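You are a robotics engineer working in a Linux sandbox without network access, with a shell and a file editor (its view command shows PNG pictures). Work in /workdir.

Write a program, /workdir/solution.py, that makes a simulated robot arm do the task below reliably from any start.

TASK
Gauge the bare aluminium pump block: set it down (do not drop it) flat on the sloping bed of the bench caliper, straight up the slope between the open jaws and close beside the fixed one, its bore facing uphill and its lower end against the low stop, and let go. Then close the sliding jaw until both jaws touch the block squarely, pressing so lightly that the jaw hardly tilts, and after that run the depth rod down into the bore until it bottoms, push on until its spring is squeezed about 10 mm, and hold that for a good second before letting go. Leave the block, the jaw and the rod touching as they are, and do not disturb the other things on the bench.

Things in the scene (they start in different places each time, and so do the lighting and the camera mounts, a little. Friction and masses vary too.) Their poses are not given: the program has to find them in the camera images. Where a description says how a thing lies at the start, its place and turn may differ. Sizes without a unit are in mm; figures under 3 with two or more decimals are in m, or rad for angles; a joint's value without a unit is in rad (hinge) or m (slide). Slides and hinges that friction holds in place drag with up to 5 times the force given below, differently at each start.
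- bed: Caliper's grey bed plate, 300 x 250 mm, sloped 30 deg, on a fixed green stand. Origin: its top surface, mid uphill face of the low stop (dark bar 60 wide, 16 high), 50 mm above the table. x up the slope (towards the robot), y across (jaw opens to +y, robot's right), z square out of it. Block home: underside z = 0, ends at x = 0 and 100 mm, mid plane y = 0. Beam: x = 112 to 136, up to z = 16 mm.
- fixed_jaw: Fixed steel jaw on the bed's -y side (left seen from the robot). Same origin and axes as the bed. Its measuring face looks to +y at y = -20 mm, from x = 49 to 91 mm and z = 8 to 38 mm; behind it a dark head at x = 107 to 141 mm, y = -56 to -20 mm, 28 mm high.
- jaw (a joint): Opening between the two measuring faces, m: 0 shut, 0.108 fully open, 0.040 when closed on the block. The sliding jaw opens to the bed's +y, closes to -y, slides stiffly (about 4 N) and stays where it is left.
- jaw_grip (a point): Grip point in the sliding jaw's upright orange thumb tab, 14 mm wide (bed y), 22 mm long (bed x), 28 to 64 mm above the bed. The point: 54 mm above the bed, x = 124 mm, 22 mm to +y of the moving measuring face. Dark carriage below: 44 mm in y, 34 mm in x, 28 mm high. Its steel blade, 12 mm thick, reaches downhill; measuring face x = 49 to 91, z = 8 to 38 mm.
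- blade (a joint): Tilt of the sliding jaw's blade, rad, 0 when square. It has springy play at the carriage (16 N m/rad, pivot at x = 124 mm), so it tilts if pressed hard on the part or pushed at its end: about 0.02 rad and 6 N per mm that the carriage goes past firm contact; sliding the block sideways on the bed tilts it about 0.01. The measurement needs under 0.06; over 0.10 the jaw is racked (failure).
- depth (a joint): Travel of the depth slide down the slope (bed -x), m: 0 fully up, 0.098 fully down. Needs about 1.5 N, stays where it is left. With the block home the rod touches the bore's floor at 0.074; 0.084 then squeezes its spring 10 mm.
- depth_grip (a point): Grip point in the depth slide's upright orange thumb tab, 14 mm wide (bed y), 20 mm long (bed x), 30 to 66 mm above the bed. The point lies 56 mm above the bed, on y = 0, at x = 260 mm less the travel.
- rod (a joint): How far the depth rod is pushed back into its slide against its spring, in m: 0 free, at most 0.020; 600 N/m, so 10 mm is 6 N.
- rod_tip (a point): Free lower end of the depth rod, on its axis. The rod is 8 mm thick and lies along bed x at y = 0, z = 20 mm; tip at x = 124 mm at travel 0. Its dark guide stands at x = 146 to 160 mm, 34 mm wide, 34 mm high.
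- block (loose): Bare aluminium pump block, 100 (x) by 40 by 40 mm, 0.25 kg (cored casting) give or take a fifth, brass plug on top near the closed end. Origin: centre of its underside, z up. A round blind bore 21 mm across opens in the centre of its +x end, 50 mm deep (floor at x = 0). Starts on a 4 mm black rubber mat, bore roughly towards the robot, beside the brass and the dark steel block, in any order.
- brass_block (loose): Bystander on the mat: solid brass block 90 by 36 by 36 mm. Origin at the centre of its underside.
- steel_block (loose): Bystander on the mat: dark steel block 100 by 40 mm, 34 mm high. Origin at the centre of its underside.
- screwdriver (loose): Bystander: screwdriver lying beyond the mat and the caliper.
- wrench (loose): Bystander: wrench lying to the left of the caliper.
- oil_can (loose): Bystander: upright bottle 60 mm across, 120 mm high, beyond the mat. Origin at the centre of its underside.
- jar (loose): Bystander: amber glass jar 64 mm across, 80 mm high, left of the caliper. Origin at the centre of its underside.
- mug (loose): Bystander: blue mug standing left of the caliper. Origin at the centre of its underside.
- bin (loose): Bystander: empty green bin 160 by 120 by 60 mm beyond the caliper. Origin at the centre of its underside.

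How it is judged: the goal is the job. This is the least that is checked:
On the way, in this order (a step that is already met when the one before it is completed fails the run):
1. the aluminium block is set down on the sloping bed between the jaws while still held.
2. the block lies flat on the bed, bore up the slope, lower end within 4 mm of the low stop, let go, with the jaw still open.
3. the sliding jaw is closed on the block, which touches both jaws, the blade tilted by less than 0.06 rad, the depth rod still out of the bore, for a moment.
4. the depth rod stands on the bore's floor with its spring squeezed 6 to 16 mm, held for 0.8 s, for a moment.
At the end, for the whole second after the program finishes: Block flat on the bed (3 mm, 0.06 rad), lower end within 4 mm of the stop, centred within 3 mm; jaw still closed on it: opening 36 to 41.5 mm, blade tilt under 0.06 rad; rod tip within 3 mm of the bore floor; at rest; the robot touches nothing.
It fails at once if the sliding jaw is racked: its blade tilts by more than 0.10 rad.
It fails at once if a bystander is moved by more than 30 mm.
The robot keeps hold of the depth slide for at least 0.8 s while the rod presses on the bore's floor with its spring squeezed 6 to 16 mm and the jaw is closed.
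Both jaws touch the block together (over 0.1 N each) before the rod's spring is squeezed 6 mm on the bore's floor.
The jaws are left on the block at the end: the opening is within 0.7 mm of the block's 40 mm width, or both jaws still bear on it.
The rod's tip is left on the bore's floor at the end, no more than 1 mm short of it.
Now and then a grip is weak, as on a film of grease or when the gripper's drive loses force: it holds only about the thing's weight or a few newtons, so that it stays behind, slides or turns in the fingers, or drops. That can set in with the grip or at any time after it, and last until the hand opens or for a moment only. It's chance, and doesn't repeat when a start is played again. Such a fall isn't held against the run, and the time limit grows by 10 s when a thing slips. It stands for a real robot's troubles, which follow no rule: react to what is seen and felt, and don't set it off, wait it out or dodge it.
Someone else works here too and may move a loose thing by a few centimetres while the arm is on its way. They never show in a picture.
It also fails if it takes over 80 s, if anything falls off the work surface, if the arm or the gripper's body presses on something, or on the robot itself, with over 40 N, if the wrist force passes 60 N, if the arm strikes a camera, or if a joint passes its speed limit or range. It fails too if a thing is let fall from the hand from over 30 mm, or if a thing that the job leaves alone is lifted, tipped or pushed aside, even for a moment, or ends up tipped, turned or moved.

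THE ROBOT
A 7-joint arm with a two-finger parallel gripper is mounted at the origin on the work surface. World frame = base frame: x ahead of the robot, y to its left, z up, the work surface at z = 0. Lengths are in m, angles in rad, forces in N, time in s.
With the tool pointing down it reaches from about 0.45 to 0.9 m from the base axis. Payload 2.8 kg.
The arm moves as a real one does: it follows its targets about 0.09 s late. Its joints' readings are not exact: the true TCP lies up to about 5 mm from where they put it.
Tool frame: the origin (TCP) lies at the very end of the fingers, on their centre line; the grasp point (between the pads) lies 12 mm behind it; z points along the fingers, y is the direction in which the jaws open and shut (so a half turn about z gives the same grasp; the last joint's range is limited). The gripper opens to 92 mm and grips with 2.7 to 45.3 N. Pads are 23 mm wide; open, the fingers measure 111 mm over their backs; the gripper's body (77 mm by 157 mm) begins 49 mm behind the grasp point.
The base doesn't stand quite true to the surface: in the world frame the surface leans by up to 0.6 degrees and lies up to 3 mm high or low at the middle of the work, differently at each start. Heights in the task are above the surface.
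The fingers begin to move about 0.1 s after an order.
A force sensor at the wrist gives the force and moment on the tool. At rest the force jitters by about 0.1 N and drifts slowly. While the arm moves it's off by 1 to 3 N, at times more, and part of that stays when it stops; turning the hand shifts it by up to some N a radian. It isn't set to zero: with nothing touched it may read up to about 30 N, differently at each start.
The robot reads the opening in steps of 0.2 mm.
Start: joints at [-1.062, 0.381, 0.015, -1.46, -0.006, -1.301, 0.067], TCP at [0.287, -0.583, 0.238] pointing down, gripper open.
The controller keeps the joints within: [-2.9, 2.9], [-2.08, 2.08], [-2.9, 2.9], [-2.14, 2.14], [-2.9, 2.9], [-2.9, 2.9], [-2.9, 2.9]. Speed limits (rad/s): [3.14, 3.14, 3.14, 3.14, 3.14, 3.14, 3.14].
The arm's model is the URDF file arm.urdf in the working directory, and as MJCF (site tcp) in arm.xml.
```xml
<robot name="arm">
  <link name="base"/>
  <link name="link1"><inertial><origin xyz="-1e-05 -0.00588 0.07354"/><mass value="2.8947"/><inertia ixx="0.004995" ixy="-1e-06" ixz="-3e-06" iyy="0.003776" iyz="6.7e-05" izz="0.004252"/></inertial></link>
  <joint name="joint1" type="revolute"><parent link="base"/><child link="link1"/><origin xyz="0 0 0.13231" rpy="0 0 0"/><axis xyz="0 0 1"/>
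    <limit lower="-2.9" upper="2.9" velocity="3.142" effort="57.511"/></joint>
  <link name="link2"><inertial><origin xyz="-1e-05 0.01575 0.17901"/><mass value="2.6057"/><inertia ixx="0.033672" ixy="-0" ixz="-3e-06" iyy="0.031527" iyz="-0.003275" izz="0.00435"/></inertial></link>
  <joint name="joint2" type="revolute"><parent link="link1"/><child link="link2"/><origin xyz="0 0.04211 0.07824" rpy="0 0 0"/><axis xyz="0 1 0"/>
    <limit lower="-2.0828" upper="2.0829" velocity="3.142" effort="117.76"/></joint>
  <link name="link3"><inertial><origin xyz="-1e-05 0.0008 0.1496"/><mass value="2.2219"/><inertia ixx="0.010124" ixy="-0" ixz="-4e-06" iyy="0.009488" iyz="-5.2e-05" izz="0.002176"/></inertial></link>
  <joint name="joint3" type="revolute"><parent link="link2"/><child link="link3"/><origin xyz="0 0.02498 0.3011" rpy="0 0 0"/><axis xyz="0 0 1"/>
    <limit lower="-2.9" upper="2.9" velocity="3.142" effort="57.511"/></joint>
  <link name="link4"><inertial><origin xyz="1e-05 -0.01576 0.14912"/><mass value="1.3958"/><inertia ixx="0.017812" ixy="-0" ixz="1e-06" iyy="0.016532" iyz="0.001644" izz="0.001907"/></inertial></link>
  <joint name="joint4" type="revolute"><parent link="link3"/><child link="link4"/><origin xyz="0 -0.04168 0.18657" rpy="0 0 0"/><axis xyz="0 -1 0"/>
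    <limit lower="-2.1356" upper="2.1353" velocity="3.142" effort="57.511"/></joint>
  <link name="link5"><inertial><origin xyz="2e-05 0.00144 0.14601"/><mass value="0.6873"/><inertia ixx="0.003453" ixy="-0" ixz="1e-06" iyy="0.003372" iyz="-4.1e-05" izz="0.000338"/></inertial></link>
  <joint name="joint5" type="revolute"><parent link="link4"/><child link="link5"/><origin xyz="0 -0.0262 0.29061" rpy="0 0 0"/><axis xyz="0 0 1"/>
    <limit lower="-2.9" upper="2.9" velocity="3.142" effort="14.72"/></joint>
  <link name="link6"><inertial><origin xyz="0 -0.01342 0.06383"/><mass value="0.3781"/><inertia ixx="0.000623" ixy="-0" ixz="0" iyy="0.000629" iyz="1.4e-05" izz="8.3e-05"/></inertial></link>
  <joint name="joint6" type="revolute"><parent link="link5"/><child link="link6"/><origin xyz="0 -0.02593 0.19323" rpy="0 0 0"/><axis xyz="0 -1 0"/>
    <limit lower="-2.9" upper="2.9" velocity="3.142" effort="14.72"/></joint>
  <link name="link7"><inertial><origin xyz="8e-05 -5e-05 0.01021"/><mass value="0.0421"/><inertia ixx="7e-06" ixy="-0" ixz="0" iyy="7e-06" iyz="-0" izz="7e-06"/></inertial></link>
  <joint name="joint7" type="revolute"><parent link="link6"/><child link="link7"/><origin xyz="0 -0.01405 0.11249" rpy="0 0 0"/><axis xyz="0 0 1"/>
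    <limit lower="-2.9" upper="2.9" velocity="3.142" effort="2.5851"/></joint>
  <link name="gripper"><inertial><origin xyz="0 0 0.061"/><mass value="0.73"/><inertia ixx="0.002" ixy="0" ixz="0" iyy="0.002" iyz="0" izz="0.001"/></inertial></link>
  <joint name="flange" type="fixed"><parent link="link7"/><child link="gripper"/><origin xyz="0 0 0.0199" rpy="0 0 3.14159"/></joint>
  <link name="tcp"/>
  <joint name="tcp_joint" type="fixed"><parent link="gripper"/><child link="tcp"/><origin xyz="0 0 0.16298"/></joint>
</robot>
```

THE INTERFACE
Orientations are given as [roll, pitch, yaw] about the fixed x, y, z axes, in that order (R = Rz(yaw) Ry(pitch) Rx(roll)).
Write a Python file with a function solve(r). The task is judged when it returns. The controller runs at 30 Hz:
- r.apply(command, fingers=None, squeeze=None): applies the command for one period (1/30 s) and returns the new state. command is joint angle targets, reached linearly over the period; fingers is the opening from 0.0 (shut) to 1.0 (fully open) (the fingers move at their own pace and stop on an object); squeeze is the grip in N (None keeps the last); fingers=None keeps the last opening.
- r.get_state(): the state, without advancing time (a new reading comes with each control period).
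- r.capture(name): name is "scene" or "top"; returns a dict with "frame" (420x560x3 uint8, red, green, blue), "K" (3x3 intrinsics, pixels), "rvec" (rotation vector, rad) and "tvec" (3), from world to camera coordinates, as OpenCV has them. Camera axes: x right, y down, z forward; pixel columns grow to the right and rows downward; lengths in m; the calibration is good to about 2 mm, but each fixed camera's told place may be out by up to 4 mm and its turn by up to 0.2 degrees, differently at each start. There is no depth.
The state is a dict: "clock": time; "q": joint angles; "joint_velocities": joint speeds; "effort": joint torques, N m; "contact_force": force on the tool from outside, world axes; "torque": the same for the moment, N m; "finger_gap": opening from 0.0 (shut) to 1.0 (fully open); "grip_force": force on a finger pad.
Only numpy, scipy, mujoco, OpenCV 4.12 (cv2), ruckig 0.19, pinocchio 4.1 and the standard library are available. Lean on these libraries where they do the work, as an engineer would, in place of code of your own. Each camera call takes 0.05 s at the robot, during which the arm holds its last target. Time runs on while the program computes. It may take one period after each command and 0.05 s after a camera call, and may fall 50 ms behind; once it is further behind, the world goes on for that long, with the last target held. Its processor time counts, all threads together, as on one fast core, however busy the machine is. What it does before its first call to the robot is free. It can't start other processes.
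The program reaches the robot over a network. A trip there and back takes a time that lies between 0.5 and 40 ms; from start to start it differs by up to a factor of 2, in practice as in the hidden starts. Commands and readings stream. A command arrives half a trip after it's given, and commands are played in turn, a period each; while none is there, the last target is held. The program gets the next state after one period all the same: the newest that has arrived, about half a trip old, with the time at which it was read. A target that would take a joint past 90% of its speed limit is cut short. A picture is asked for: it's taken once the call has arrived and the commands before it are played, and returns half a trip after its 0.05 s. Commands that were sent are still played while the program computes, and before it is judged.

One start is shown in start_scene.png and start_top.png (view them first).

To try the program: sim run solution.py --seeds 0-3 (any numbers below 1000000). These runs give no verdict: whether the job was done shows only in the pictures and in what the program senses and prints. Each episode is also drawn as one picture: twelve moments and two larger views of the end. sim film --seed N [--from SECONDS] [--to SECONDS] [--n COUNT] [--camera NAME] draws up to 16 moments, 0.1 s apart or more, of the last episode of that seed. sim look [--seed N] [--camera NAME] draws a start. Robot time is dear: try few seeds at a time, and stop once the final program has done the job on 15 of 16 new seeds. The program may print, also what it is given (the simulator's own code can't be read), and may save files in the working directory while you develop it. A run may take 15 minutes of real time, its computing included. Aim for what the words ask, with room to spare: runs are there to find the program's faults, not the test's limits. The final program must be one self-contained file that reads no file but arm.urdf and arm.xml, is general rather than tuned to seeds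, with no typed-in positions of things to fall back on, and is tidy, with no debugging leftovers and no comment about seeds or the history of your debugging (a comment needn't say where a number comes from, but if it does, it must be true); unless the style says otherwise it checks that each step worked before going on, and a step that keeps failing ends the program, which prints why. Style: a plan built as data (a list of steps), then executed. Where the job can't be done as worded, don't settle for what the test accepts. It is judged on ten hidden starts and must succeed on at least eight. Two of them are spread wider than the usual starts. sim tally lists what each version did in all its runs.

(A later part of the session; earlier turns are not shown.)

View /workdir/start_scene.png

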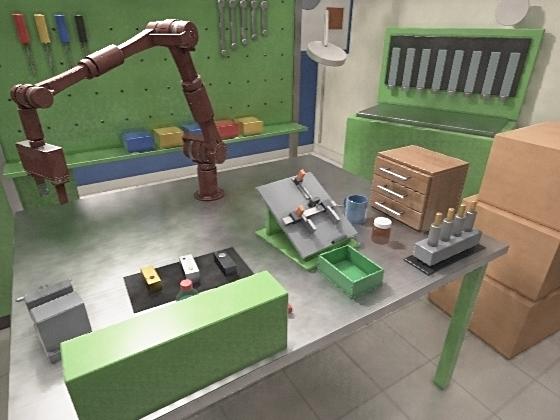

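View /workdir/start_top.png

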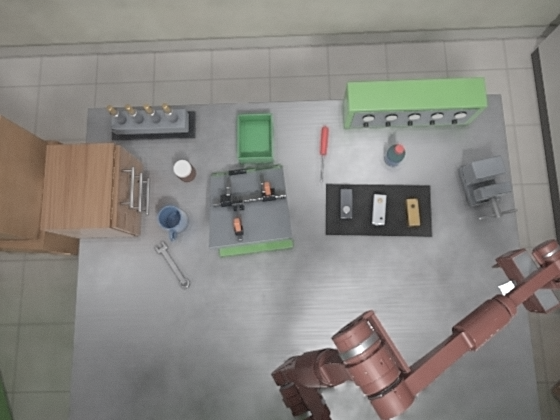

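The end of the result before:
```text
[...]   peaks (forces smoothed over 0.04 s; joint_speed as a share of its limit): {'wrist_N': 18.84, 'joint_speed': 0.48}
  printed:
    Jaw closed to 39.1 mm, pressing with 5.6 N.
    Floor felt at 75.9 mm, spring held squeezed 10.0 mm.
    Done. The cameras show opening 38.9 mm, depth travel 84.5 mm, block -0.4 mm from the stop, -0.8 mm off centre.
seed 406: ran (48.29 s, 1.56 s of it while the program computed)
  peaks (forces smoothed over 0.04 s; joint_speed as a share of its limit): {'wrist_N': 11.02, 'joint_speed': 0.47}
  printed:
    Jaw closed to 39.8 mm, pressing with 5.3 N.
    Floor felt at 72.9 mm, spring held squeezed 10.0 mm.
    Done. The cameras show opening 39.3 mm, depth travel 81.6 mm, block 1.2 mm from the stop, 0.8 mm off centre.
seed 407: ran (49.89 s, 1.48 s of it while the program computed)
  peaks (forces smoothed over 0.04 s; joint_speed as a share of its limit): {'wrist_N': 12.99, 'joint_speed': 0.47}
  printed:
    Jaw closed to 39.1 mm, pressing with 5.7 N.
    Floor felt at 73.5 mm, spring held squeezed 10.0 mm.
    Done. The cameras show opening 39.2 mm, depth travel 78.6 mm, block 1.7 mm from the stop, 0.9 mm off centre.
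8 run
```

```bash
cd /workdir; sim run solution.py --seeds 408-415 | grep -v drawn; sim tally | tail -4; grep -n "DBG\|seed" solution.py; python - <<'E'
import cv2,glob,numpy as np
ims=[cv2.resize(cv2.imread(glob.glob('pics/film_*_%d.png'%s)[0])[835:975,840:1020],None,fx=2.5,fy=2.5,interpolation=cv2.INTER_CUBIC) for s in range(400,416)]
cv2.imwrite('pics/z.png',np.vstack([np.hstack(ims[i:i+4]) for i in range(0,16,4)]))
E
```

View /workdir/pics/z.png

```text
seed 408: ran (49.78 s, 1.62 s of it while the program computed)
  peaks (forces smoothed over 0.04 s; joint_speed as a share of its limit): {'wrist_N': 19.73, 'joint_speed': 0.49}
  printed:
    Jaw closed to 39.6 mm, pressing with 5.8 N.
    Floor felt at 74.7 mm, spring held squeezed 10.1 mm.
    Done. The cameras show opening 41.1 mm, depth travel 83.2 mm, block 1.0 mm from the stop, 0.4 mm off centre.
seed 409: ran (42.42 s, 0.99 s of it while the program computed)
  peaks (forces smoothed over 0.04 s; joint_speed as a share of its limit): {'wrist_N': 17.92, 'joint_speed': 0.48}
  printed:
    Jaw closed to 39.0 mm, pressing with 5.6 N.
    gauge_depth: a finger came down on the tab
    gauge_depth: a finger came down on the tab
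    gauge_depth: a finger came down on the tab
    gauge_depth: a finger came down on the tab
    Stopping: gauge_depth failed 4 times.
seed 410: ran (49.6 s, 1.38 s of it while the program computed)
  peaks (forces smoothed over 0.04 s; joint_speed as a share of its limit): {'wrist_N': 15.42, 'joint_speed': 0.51}
  printed:
    Jaw closed to 39.8 mm, pressing with 5.6 N.
    Floor felt at 71.9 mm, spring held squeezed 10.0 mm.
    Done. The cameras show opening 38.9 mm, depth travel 84.2 mm, block 0.7 mm from the stop, 1.0 mm off centre.
seed 411: ran (32.81 s, 0.89 s of it while the program computed)
  peaks (forces smoothed over 0.04 s; joint_speed as a share of its limit): {'wrist_N': 12.05, 'joint_speed': 0.45}
  printed:
    close_jaw: a finger came down on the tab
    close_jaw: a finger came down on the tab
    close_jaw: a finger came down on the tab
    close_jaw: a finger came down on the tab
    Stopping: close_jaw failed 4 times.
seed 412: ran (48.89 s, 1.57 s of it while the program computed)
  peaks (forces smoothed over 0.04 s; joint_speed as a share of its limit): {'wrist_N': 18.02, 'joint_speed': 0.47}
  printed:
    Jaw closed to 39.6 mm, pressing with 5.9 N.
    Floor felt at 76.5 mm, spring held squeezed 10.0 mm.
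    Done. The cameras show opening 39.3 mm, depth travel 83.1 mm, block 1.3 mm from the stop, -0.4 mm off centre.
seed 413: ran (53.37 s, 1.9 s of it while the program computed)
  peaks (forces smoothed over 0.04 s; joint_speed as a share of its limit): {'wrist_N': 13.28, 'joint_speed': 0.47}
  printed:
    pick_up: the block has been moved
    Jaw closed to 39.6 mm, pressing with 5.6 N.
    Floor felt at 69.6 mm, spring held squeezed 10.1 mm.
    Done. The cameras show opening 38.8 mm, depth travel 82.4 mm, block 0.9 mm from the stop, 1.8 mm off centre.
seed 414: ran (50.73 s, 1.65 s of it while the program computed)
  peaks (forces smoothed over 0.04 s; joint_speed as a share of its limit): {'wrist_N': 13.38, 'joint_speed': 0.47}
  printed:
    Jaw closed to 39.3 mm, pressing with 5.7 N.
    Floor felt at 72.0 mm, spring held squeezed 10.0 mm.
    Done. The cameras show opening 39.6 mm, depth travel 85.2 mm, block -1.2 mm from the stop, 1.0 mm off centre.
seed 415: ran (48.93 s, 1.85 s of it while the program computed)
  peaks (forces smoothed over 0.04 s; joint_speed as a share of its limit): {'wrist_N': 18.19, 'joint_speed': 0.47}
  printed:
    Jaw closed to 39.1 mm, pressing with 5.6 N.
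    Floor felt at 69.1 mm, spring held squeezed 10.1 mm.
    Done. The cameras show opening 39.2 mm, depth travel 81.2 mm, block -0.6 mm from the stop, 0.1 mm off centre.
8 run
version 11, solution.py: 16 runs, on seeds 300-315; peak wrist force 19 N, highest fall 6 mm, largest shift of a thing to be left alone 0 mm
version 12, dev/recorded.py: 2 runs, on seeds 308,310; peak wrist force 13 N, highest fall 0 mm, largest shift of a thing to be left alone 0 mm
version 13, dev/recorded.py: 4 runs, on seeds 0-2,308; peak wrist force 19 N, highest fall 0 mm, largest shift of a thing to be left alone 0 mm
version 14, solution.py as it stands: 16 runs, on seeds 400-415; peak wrist force 20 N, highest fall 0 mm, largest shift of a thing to be left alone 0 mm
```

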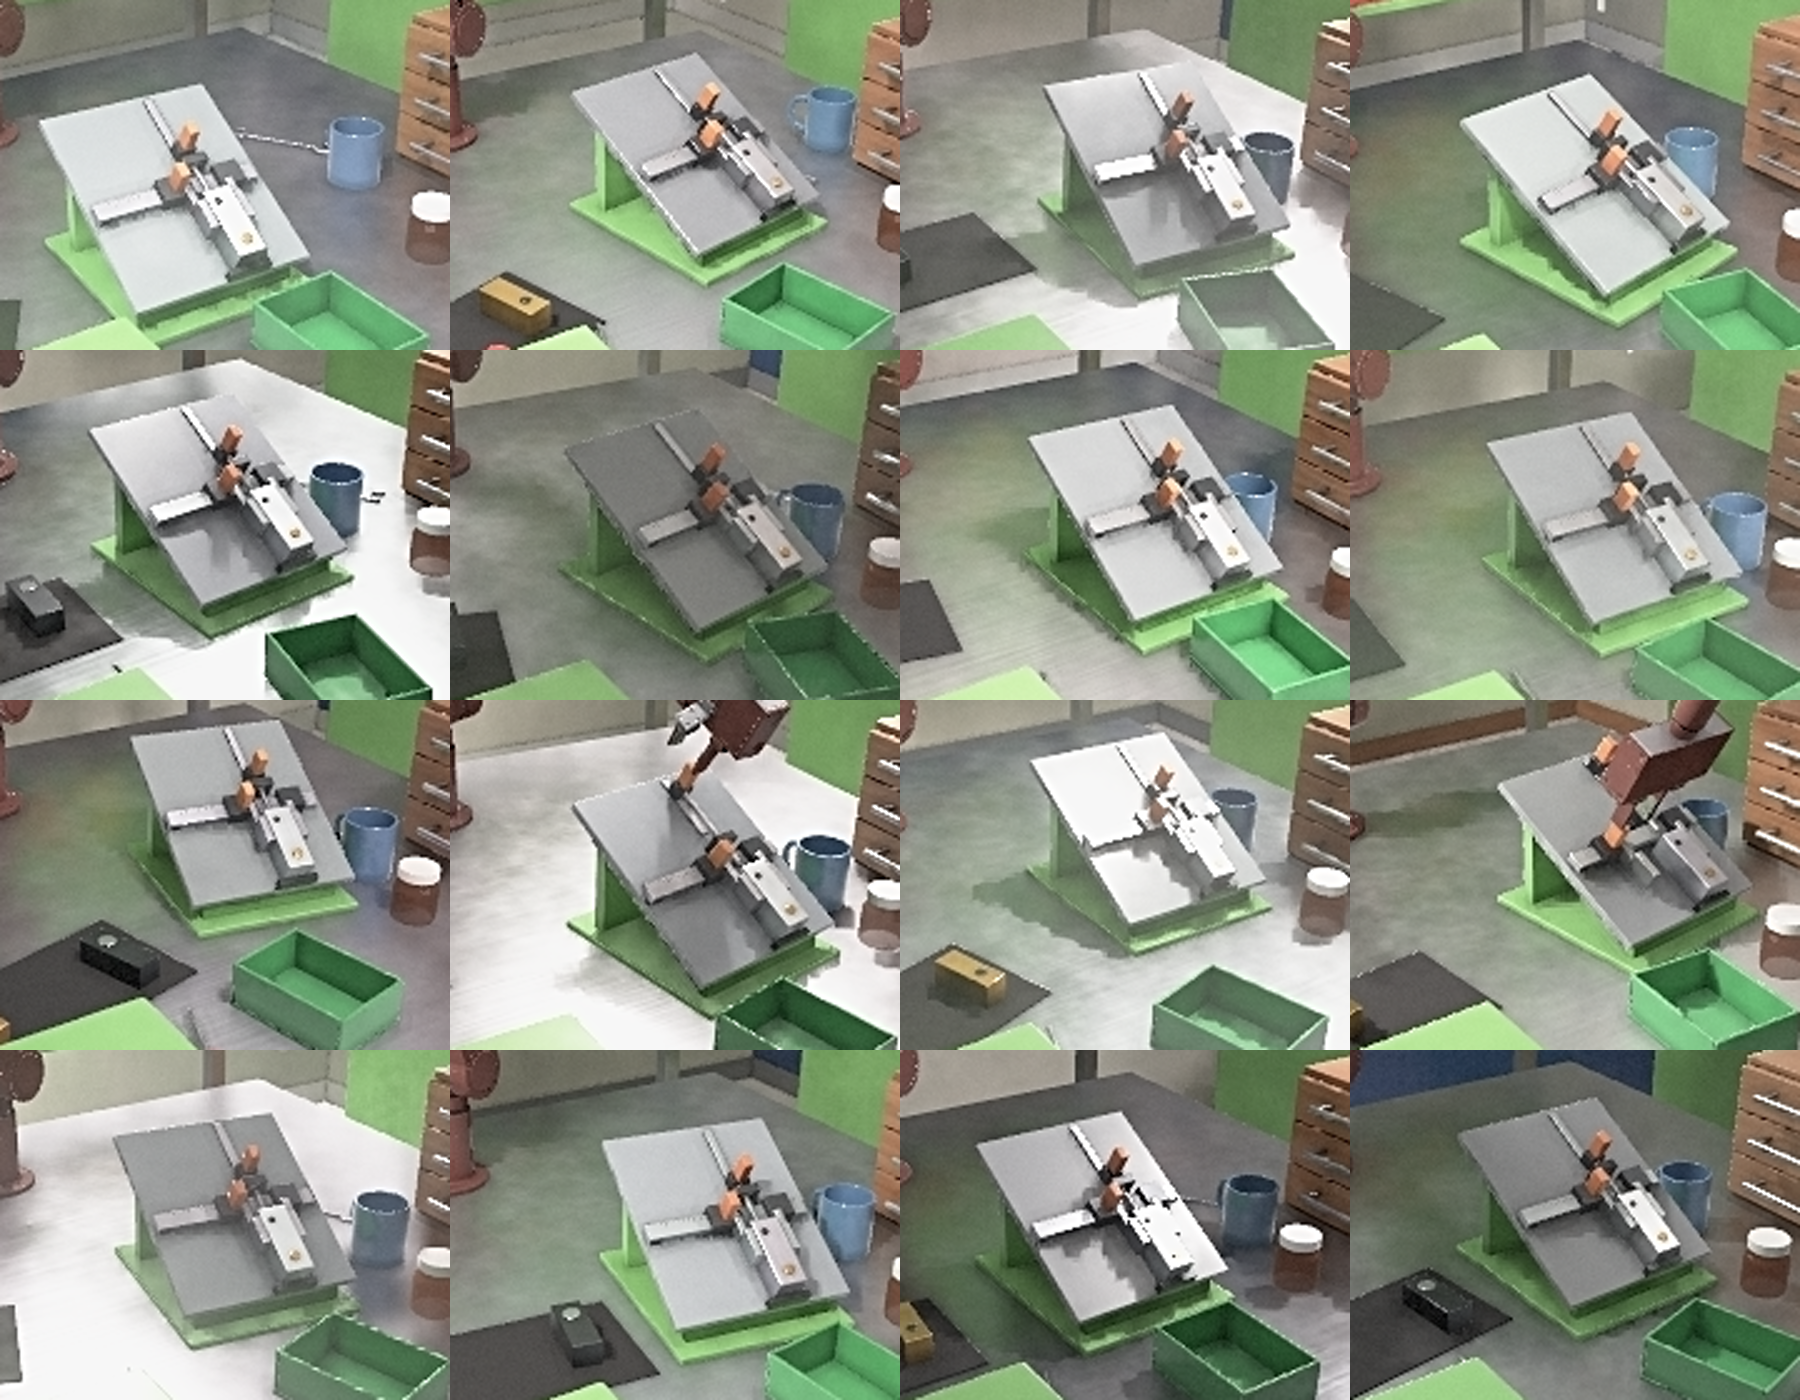

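```bash
cd /workdir; sim run dev/grab.py --seeds 409,411 | grep -E "^    -?0\.[0-9]{5}$|^seed" | paste - - | awk '{sub(":","",$2); system("mv data/"$NF".pkl data/s"$2".pkl")}'
cat > dev/sl.py <<'E'
import sys; sys.path[:0]=['/workdir','/workdir/dev']
from view import load
import solution as S, sol_v13 as O, numpy as np, cv2
from multiprocessing import Pool
np.set_printoptions(precision=1,suppress=True,linewidth=200); cv2.setNumThreads(1); MM=1e-3
class R:
    def __init__(s,d): s.d=d
    def get_state(s): return s.d['state']
    def capture(s,n): return s.d[n][0]
def scan(v,bed,c,ax,vals):
    o=S.orangeness(v.image); pts=np.array([(x,y,z) for x in(-10,-5,0,5,10) for y in(-7,-3.5,0,3.5,7) for z in(36,48,60)])*MM+c
    sc=v.sample(o,S.transform(bed,pts+vals[:,None,None]*ax)).mean(1); w=np.maximum(sc-.6*sc.max(),0); return (w@vals/w.sum())/MM,sc.max()*10
def one(s):
    out=[]
    for M in(O,S):
        j=M.Job(R(load(s))); M.find_caliper(j); out.append(np.r_[j.bed[:3,3],np.arctan2(-j.bed[1,0],-j.bed[0,0]),j.opening,j.travel]/MM)
    g=S.guess_caliper(*S.Job(R(load(s))).look('top','scene')); g[3]-=np.pi
    a=np.array([scan(v,j.bed,(.124,.002,0),np.array([0,1,0]),np.arange(.03,.135,.001)) for v in j.first_views]); b=np.array([scan(v,j.bed,(.26,0,0),np.array([-1,0,0]),np.arange(-.035,.07,.001)) for v in j.first_views])
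    ims=[]
    for v in j.first_views:
        im=cv2.resize(v.image.astype(np.uint8),None,fx=5,fy=5)
        for k,bx in S.caliper_model(j.bed,j.opening,j.travel):
            if k in(2,7,8): cv2.polylines(im,[(v.project(bx[S.FACES[5]])*5+2).round().astype(np.int32)],True,(0,255,255))
        ims.append(cv2.getRectSubPix(im,(600,550),tuple(v.project(S.transform(j.bed,(.13,.03,0)))*5)))
    return s,g/MM,out[0],out[1],a.T.ravel(),b.T.ravel(),np.hstack(ims)
with Pool(4) as P: res=P.map(one,[409,411,102]+list(range(200,250))+list(range(24)))
for s,g,o,n,a,b,_ in res:
    if s>400 or abs(o-n)[[0,1,4,5]].max()>3 or abs(a[:2].mean()-n[4])>4 or abs(b[:2].mean()-n[5])>4: print(s,'guess-new',g-n,'old-new',o-n,'new',n[4:],'scan',a,b)
A=np.array([np.r_[a[:2]-n[4],b[:2]-n[5],a[2:],b[2:]] for s,g,o,n,a,b,_ in res]); print(np.median(A,0),A.std(0),A.min(0),abs(A[:,0]-A[:,1]).max(),abs(A[:,2]-A[:,3]).max())
cv2.imwrite('pics/z.png',np.vstack([r[-1] for r in res[:2]])[...,::-1])
E
OMP_NUM_THREADS=1 python dev/sl.py
```

View /workdir/pics/z.png

```text
409 guess-new [-4.3  0.3  0.1  4.8  0.3  9. ] old-new [-1.   1.1 -0.4  5.5  0.4  4.4] new [83.7 -9. ] scan [83.8 83.8  9.5  9.2] [ 2.8 10.2  9.6  8.9]
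411 guess-new [-2.8  5.   0.  21.8  7.6 -6.3] old-new [-0.5  0.9 -0.   4.2  1.1 -0.1] new [72.4  6.3] scan [87.2 89.7  9.9  9.4] [2.6 5.3 9.9 9.4]
222 guess-new [-4.1  0.9 -0.4 13.2 -9.9 -0.7] old-new [ 0.7  0.4 -0.7 -2.  -0.6 -0.1] new [101.9  10.7] scan [90.5 92.7  4.7  8.9] [11.8  7.2  7.6  8.8]
230 guess-new [-0.6 10.   0.5 39.7  5.8 -9.8] old-new [-2.7  3.9  0.3  6.6  1.6 -0.8] new [82.2  9.8] scan [82.  81.9  9.7  8.8] [ 7.8 10.2  9.4  8.6]
236 guess-new [-7.3  0.9  0.2 14.5 -5.   2.5] old-new [-1.  -0.   0.   0.  -0.9 -0.3] new [101.    7.5] scan [94.6 96.   8.1  8.8] [7.3 5.2 9.  9.1]
240 guess-new [-7.8 -0.7  0.8 -1.2 -6.5 -4.6] old-new [-1.1  0.3 -0.3  6.5  0.  -4.4] new [102.5   9.6] scan [103.4 104.4   9.8   9.4] [3.6 6.7 9.8 8.7]
248 guess-new [-2.3 -2.2  0.2 -1.6  1.2  4.9] old-new [ 0.3  1.2 -0.7  7.9  5.2  1.1] new [86.8 -4.9] scan [87.7 86.9  9.6  9. ] [5.3 9.2 9.4 8. ]
0 guess-new [  4.6   1.8  -2.4  17.5   0.4 -11.4] old-new [ 3.5 -0.1 -1.7 11.5 -0.  -4.6] new [83.6 11.4] scan [84.1 83.8  9.8  8. ] [8.3 7.9 9.7 7. ]
4 guess-new [-1.2 -2.5 -1.2 -4.7 -8.6 -5.8] old-new [-0.2  0.1 -0.1  0.6  0.2  0.2] new [96.6  5.8] scan [96.8 97.6  9.9  9.6] [ 2.6 -0.5  9.8  9.7]
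5 guess-new [ 0.9  3.2  0.  28.7 -3.1 -9.8] old-new [ 1.5  0.2  0.1  7.7  0.8 -3.4] new [87.1 14.8] scan [87.3 88.6 10.   8.6] [11.1  8.2  9.8  6.7]
7 guess-new [-4.4  2.3 -0.6 26.3  2.6  2.7] old-new [ 0.4 -0.2  0.1 -0.5  3.9 -0.1] new [85.4  7.3] scan [84.5 86.2  8.3  8.1] [8.8 7.2 7.9 8.6]
9 guess-new [  1.3   6.1  -0.7  33.   -2.2 -11. ] old-new [ 0.7  2.6 -0.6 16.   1.1  1.7] new [98.2 16. ] scan [98.  99.5 10.   8.9] [11.5 12.2 10.   8.1]
[-0.2  1.  -1.9 -1.5  9.7  8.9  9.5  8.9] [2.4 2.9 3.  3.5 1.  1.  0.7 1. ] [-11.4  -9.1  -6.   -6.6   4.7   5.9   7.6   5.4] 7.499977736189948 7.363882634492253
```

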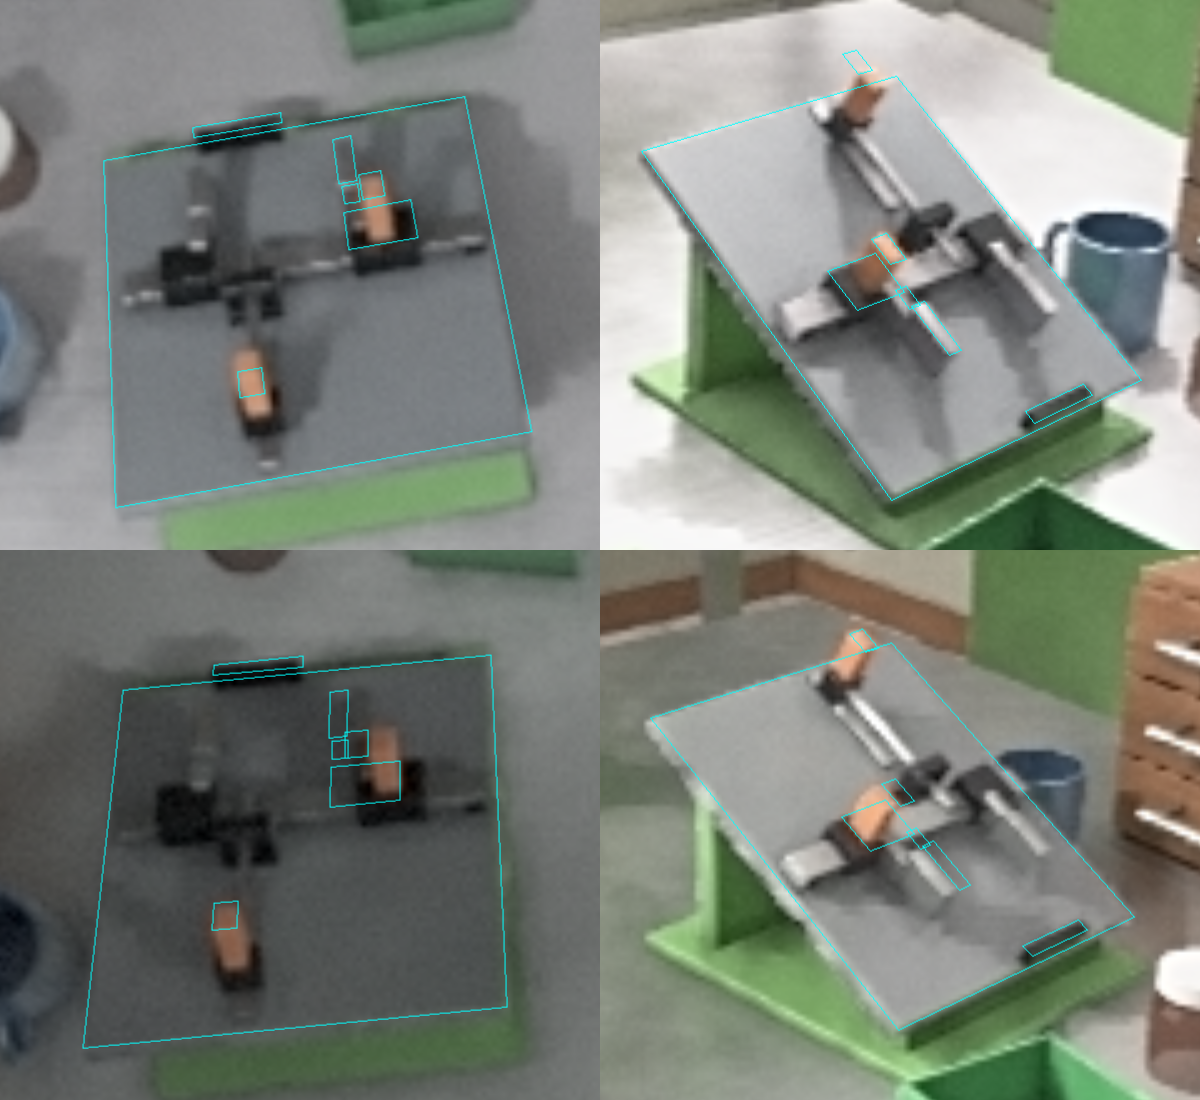

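```bash
cd /workdir; PYTHONPATH=dev python - <<'E'
from ed import *
rep("def block_shaped_spots(",'''def read_slides(views, bed):
    """The jaw's opening and the depth slide's travel, from where their tracks show orange."""
    tab = np.array(list(itertools.product(range(-10, 11, 5), range(-6, 7, 3), (36, 48, 60)))) * MM
    values = np.arange(-30, 136) * MM
    tracks = (((JAW_TAB_X, JAW_TAB_Y, 0), (0, 1, 0)), ((DEPTH_TAB_X, 0, 0), (-1, 0, 0)))
    readings = []
    for zero, direction in tracks:
        points = transform(bed, tab + zero + values[:, None, None] * direction)
        orange = np.mean([view.sample(orangeness(view.image), points) for view in views], (0, 2))
        require(orange.max() > 0.3, "a thumb tab is not to be seen")
        readings.append(np.average(values, weights=np.maximum(orange - 0.6 * orange.max(), 0)))
    return readings


def block_shaped_spots(''')
between("    found, shifts = fit(views","\n\ndef clear_view",'''    guess = guess_caliper(*views)
    place, slides = guess[:4], guess[4:]
    for _ in range(2):
        place, shifts = fit(views, lambda *p: caliper_model(bed_pose(*p), *slides), place,
                            (1.5 * MM, 1.5 * MM, 1.5 * MM, 0.01), (0.05, 0.05, 0.002, 1),
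                            shift_spread=1.0)
        for view, shift in zip(views, shifts):
            view.shift = view.shift + shift
            require(abs(view.shift).max() < 5, "the cameras disagree about the caliper")
        slides = read_slides(views, bed_pose(*place))
    job.shifts = {"top": views[0].shift, "scene": views[1].shift}
    job.first_views = views
    job.bed = job.bed_seen = bed_pose(*place)
    job.opening, job.travel = slides
''')
rep("arm.fingers = width + 26 * MM","arm.fingers = width + 38 * MM")
between("    (opening, travel, x, y), _ = fit(","    seen = (",'''    views = job.look("top", "scene")
    opening, travel = read_slides(views, job.bed_seen)
    caliper = caliper_model(job.bed_seen, opening, travel)
    (x, y), _ = fit(views, lambda x, y: caliper + block_model(job.bed_seen @ pose(x, y)),
                    (BLOCK_LENGTH / 2, 0), (1.5 * MM, 1.5 * MM), (0.02, 0.02))
''')
save()
E
cat >> dev/ck3.py <<'E'
    j.robot.capture=lambda n:caps[-2+(n=='scene')][2]; j.arm.swing=lambda q:None; S.print=lambda m:print('     ',m)
    try: S.check_result(j)
    except S.Fault as e: print('      FAULT',e)
E
export OMP_NUM_THREADS=1; python dev/sl.py; python dev/ck3.py; python dev/wide.py > data/w.txt; grep -c " bed " data/w.txt; grep FAULT data/w.txt; sed 's/.* bed [^]]*] //; s/ blk.*//' data/w.txt | sort | sed -n '1p;$p'; sed 's/.* bed [^]]*] //; s/ blk.*//' data/w.txt | sort -gk2 | sed -n '1p;$p'
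```

View /workdir/pics/z.png

```text
409 guess-new [-3.6  0.9  0.3  8.  -0.6 -7.2] old-new [ -0.3   1.7  -0.2   8.7  -0.5 -11.8] new [84.6  7.2] scan [84.2 84.3  9.6  9.2] [3.6 9.2 9.6 8.8]
411 guess-new [-3.7  5.7 -0.  24.2 -7.1 -3.5] old-new [ -1.4   1.7  -0.1   6.6 -13.6   2.7] new [87.1  3.5] scan [86.6 89.4  9.8  9.4] [0.9 5.1 9.9 9.4]
202 guess-new [ 3.5  1.2  2.4 16.9 -5.2 -8.6] old-new [ 3.2 -1.2  1.3  7.5  0.5  4.3] new [97.2  8.6] scan [97.4 96.7 10.   9.1] [ 8.9  8.5 10.   8.4]
203 guess-new [-1.6  7.1  0.6 29.7 -6.2 -2.8] old-new [ 0.2  0.1 -0.2  0.  -0.1  3.2] new [98.2  7.8] scan [97.9 98.9  9.9  9.7] [7.1 8.3 9.9 9.4]
208 guess-new [-0.4  2.  -0.6 21.5 -7.  -7. ] old-new [-1.1  2.  -0.1  1.8  1.5  3.7] new [103.   7.] scan [102.3 104.5   9.9   9.7] [7.7 6.8 9.8 9.6]
209 guess-new [ 2.6 -4.  -1.  -2.  -0.6 -3.6] old-new [ 2.1 -0.4 -0.   0.8  3.4  0.3] new [92.6  3.6] scan [91.7 93.8  6.4  8.8] [3.7 3.6 8.1 9.3]
212 guess-new [ 6.2 -7.2 -0.3 -6.2 -5.9 -5.3] old-new [ 4.  -3.7  0.9  0.2 -1.7  2.5] new [89.9  5.3] scan [88.4 93.5  9.8  5.9] [5.7 5.2 8.8 6.9]
218 guess-new [ 3.1 -4.6 -0.1  8.9 -5.4 -2.9] old-new [ 4.8 -3.5  0.2 -0.7  1.6  1.2] new [101.4   2.9] scan [ 99.4 105.5  10.    7.5] [3.2 2.8 9.6 7.4]
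222 guess-new [-4.4  0.7 -0.1 14.   0.4  1.6] old-new [ 0.5  0.2 -0.4 -1.2  9.7  2.2] new [91.6  8.4] scan [90.2 93.3  4.7  9. ] [11.7  6.6  7.6  8.8]
223 guess-new [-2.6  4.1  1.7 18.8 -2.6 -0.4] old-new [ 1.6 -1.   0.7  2.4  0.4  3.5] new [82.6  0.4] scan [80.2 86.1  9.9  6.2] [-1.2  2.1  9.7  6.7]
232 guess-new [-2.8  3.9  0.4 23.5 -7.1 -2.2] old-new [-0.4  0.5 -0.1  0.9 -2.9  3.2] new [91.1  2.2] scan [91.3 90.6  9.8  9.8] [2.6 2.  9.8 9.9]
236 guess-new [-4.9  1.   0.3 13.6  1.   4. ] old-new [ 1.4  0.   0.2 -0.9  5.1  1.3] new [95.  6.] scan [94.5 96.2  8.1  8.8] [7.5 5.  9.  9.1]
242 guess-new [ 6.  -0.2  1.5 18.1 -3.2 -3.6] old-new [ 3.9 -1.6 -0.   0.6  0.6  2.2] new [91.2  8.6] scan [89.4 93.8  9.8  7.9] [10.3  7.2  9.6  8.5]
244 guess-new [ 0.9  3.3 -0.8 26.8 -1.6 -6.5] old-new [ 0.9 -0.1  0.3  6.   1.   4. ] new [101.6  11.5] scan [ 99.8 105.    9.9   7.1] [ 9.2 13.3  9.9  6.3]
246 guess-new [-0.7  1.2  1.3  0.7 -2.5 -5.9] old-new [ 0.3  0.1 -0.3  7.2  0.5  3.4] new [82.5 10.9] scan [82.8 81.4  9.9  9.5] [10.1 11.3  9.9  8.7]
248 guess-new [-2.3 -3.5  0.6 -2.3 -0.3 -7.8] old-new [  0.3  -0.   -0.3   7.1   3.7 -11.6] new [88.3  7.8] scan [88.3 87.6  9.6  9. ] [6.1 8.7 9.4 8. ]
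4 guess-new [-1.1 -2.4 -1.3 -4.4 -8.9 -0.8] old-new [-0.1  0.2 -0.1  0.9 -0.1  5.3] new [96.9  0.8] scan [96.5 97.6  9.9  9.6] [ 2.2 -0.4  9.8  9.7]
7 guess-new [-3.5  1.8 -0.3 26.5  3.   2.1] old-new [ 1.3 -0.6  0.3 -0.3  4.3 -0.7] new [85.   7.9] scan [84.3 86.3  8.3  8.1] [8.7 7.1 7.9 8.6]
9 guess-new [ 0.3  7.3 -1.  33.  -2.2 -6.7] old-new [-0.3  3.8 -1.  16.   1.1  6.1] new [98.2 11.7] scan [97.6 99.3 10.   9. ] [10.3 12.3 10.   8.1]
13 guess-new [ 1.  -2.5  0.7 -6.5 -4.6 -2.4] old-new [ 2.5 -1.5  0.6  2.1  1.6  3. ] new [100.6  12.4] scan [ 98.8 103.3   8.9   6.5] [12.1 12.9  8.1  5.4]
22 guess-new [-4.1  1.1  0.6 28.1  3.3  2.6] old-new [ 1.9 -1.6  0.3  0.4  5.7 -0.9] new [84.7  2.4] scan [84.2 86.   7.9  6. ] [3.6 1.7 7.8 5.7]
[-0.6  1.   0.3 -0.1  9.7  8.9  9.5  8.8] [0.7 1.4 1.6 1.1 1.  1.  0.7 1. ] [-2.4 -1.3 -4.1 -2.   4.7  5.9  7.6  5.4] 7.6434807897949355 7.088167967367364
0 [50.7  0.9  6.6] [50.8  0.8  5.4] False empty None False
      FAULT the cameras show opening 84.0 mm, depth travel 7.5 mm, block 0.6 mm from the stop, 0.8 mm off centre
1 [50.9 -0.1 13.4] [50.8 -0.1 13.3] False empty None False
      Done. The cameras show opening 38.0 mm, depth travel 83.6 mm, block 1.0 mm from the stop, -0.1 mm off centre.
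2 [50.7  2.1 19.6] [50.7  2.1 20.7] True empty None False
      Done. The cameras show opening 41.6 mm, depth travel 86.0 mm, block 0.6 mm from the stop, 1.7 mm off centre.
3 [51.   1.5 -3.4] [51.   1.5 -3.6] True empty None False
      Done. The cameras show opening 41.4 mm, depth travel 86.1 mm, block 0.6 mm from the stop, 1.3 mm off centre.
5 [50.4  1.6 13.7] [50.3  1.6 11. ] True empty None False
      Done. The cameras show opening 40.1 mm, depth travel 78.7 mm, block 0.6 mm from the stop, 1.3 mm off centre.
6 [ 50.   -0.  -10.1] [50.   0.3 -2.8] False empty None False
      Done. The cameras show opening 39.6 mm, depth travel 85.9 mm, block 0.1 mm from the stop, 0.5 mm off centre.
7 [ 49.6   0.7 -26.2] [ 49.5   0.7 -25. ] True empty None False
      Done. The cameras show opening 40.1 mm, depth travel 82.1 mm, block 0.6 mm from the stop, 1.0 mm off centre.
8 [ 49.6  -0.9 -29.6] [ 49.6  -1.  -25.4] True empty None False
      Done. The cameras show opening 39.4 mm, depth travel 82.9 mm, block -0.3 mm from the stop, -0.3 mm off centre.
9 [51.3 -0.9 -6.2] [51.4 -0.5  9.2] True empty None False
      Done. The cameras show opening 37.6 mm, depth travel 82.2 mm, block 1.4 mm from the stop, -0.0 mm off centre.
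10 [ 51.3   0.6 -17.6] [ 51.4   0.3 -14.3] True empty None False
      Done. The cameras show opening 40.0 mm, depth travel 77.4 mm, block 1.4 mm from the stop, 1.2 mm off centre.
11 [49.2 -1.6 -8.9] [49.2 -1.6 -8.7] True empty None False
      Done. The cameras show opening 38.0 mm, depth travel 83.3 mm, block -0.8 mm from the stop, -0.6 mm off centre.
12 [ 50.   -1.7 -45.9] [ 50.   -1.4 -37.2] True empty None False
      Done. The cameras show opening 39.9 mm, depth travel 83.0 mm, block 0.3 mm from the stop, 0.2 mm off centre.
13 [49.8  2.3  4.2] [49.9  2.4  4.8] True empty None False
      Done. The cameras show opening 40.9 mm, depth travel 82.6 mm, block 0.0 mm from the stop, 2.2 mm off centre.
14 [50.9  4.2 31.5] [50.9  4.7 48.9] False empty None False
      Done. The cameras show opening 41.0 mm, depth travel 85.2 mm, block 1.5 mm from the stop, 2.5 mm off centre.
15 [50.   1.4 -6.8] [50.   1.4 -6.8] False empty None False
      Done. The cameras show opening 39.5 mm, depth travel 81.7 mm, block 0.3 mm from the stop, 1.3 mm off centre.
16 [49.9  2.   1.5] [50.   1.9  1.4] True empty None False
      Done. The cameras show opening 38.7 mm, depth travel 84.4 mm, block 0.6 mm from the stop, 1.8 mm off centre.
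17 [50.1  0.  -2.4] [50.1  0.  -2.1] True empty None False
      Done. The cameras show opening 39.2 mm, depth travel 84.0 mm, block 0.5 mm from the stop, 0.2 mm off centre.
19 [ 50.5   0.  -18.1] [ 50.5   0.  -20.6] True empty None False
      Done. The cameras show opening 38.5 mm, depth travel 80.4 mm, block 1.0 mm from the stop, 0.3 mm off centre.
20 [ 50.3  -1.3 -38.9] [ 50.4  -1.4 -38.6] True empty None False
      Done. The cameras show opening 38.2 mm, depth travel 81.5 mm, block 0.7 mm from the stop, -0.5 mm off centre.
308 [49.7  2.  12.7] [49.8  2.  10.6] True empty None False
      Done. The cameras show opening 41.5 mm, depth travel 84.6 mm, block 0.1 mm from the stop, 1.6 mm off centre.
310 [49.2  1.  -0.3] [49.1  1.1 -1.4] False empty None False
      Done. The cameras show opening 38.3 mm, depth travel 84.6 mm, block -0.4 mm from the stop, 1.2 mm off centre.
75
0.081 0.008
0.107 0.004
0.091 -0.001
0.104 0.012
```

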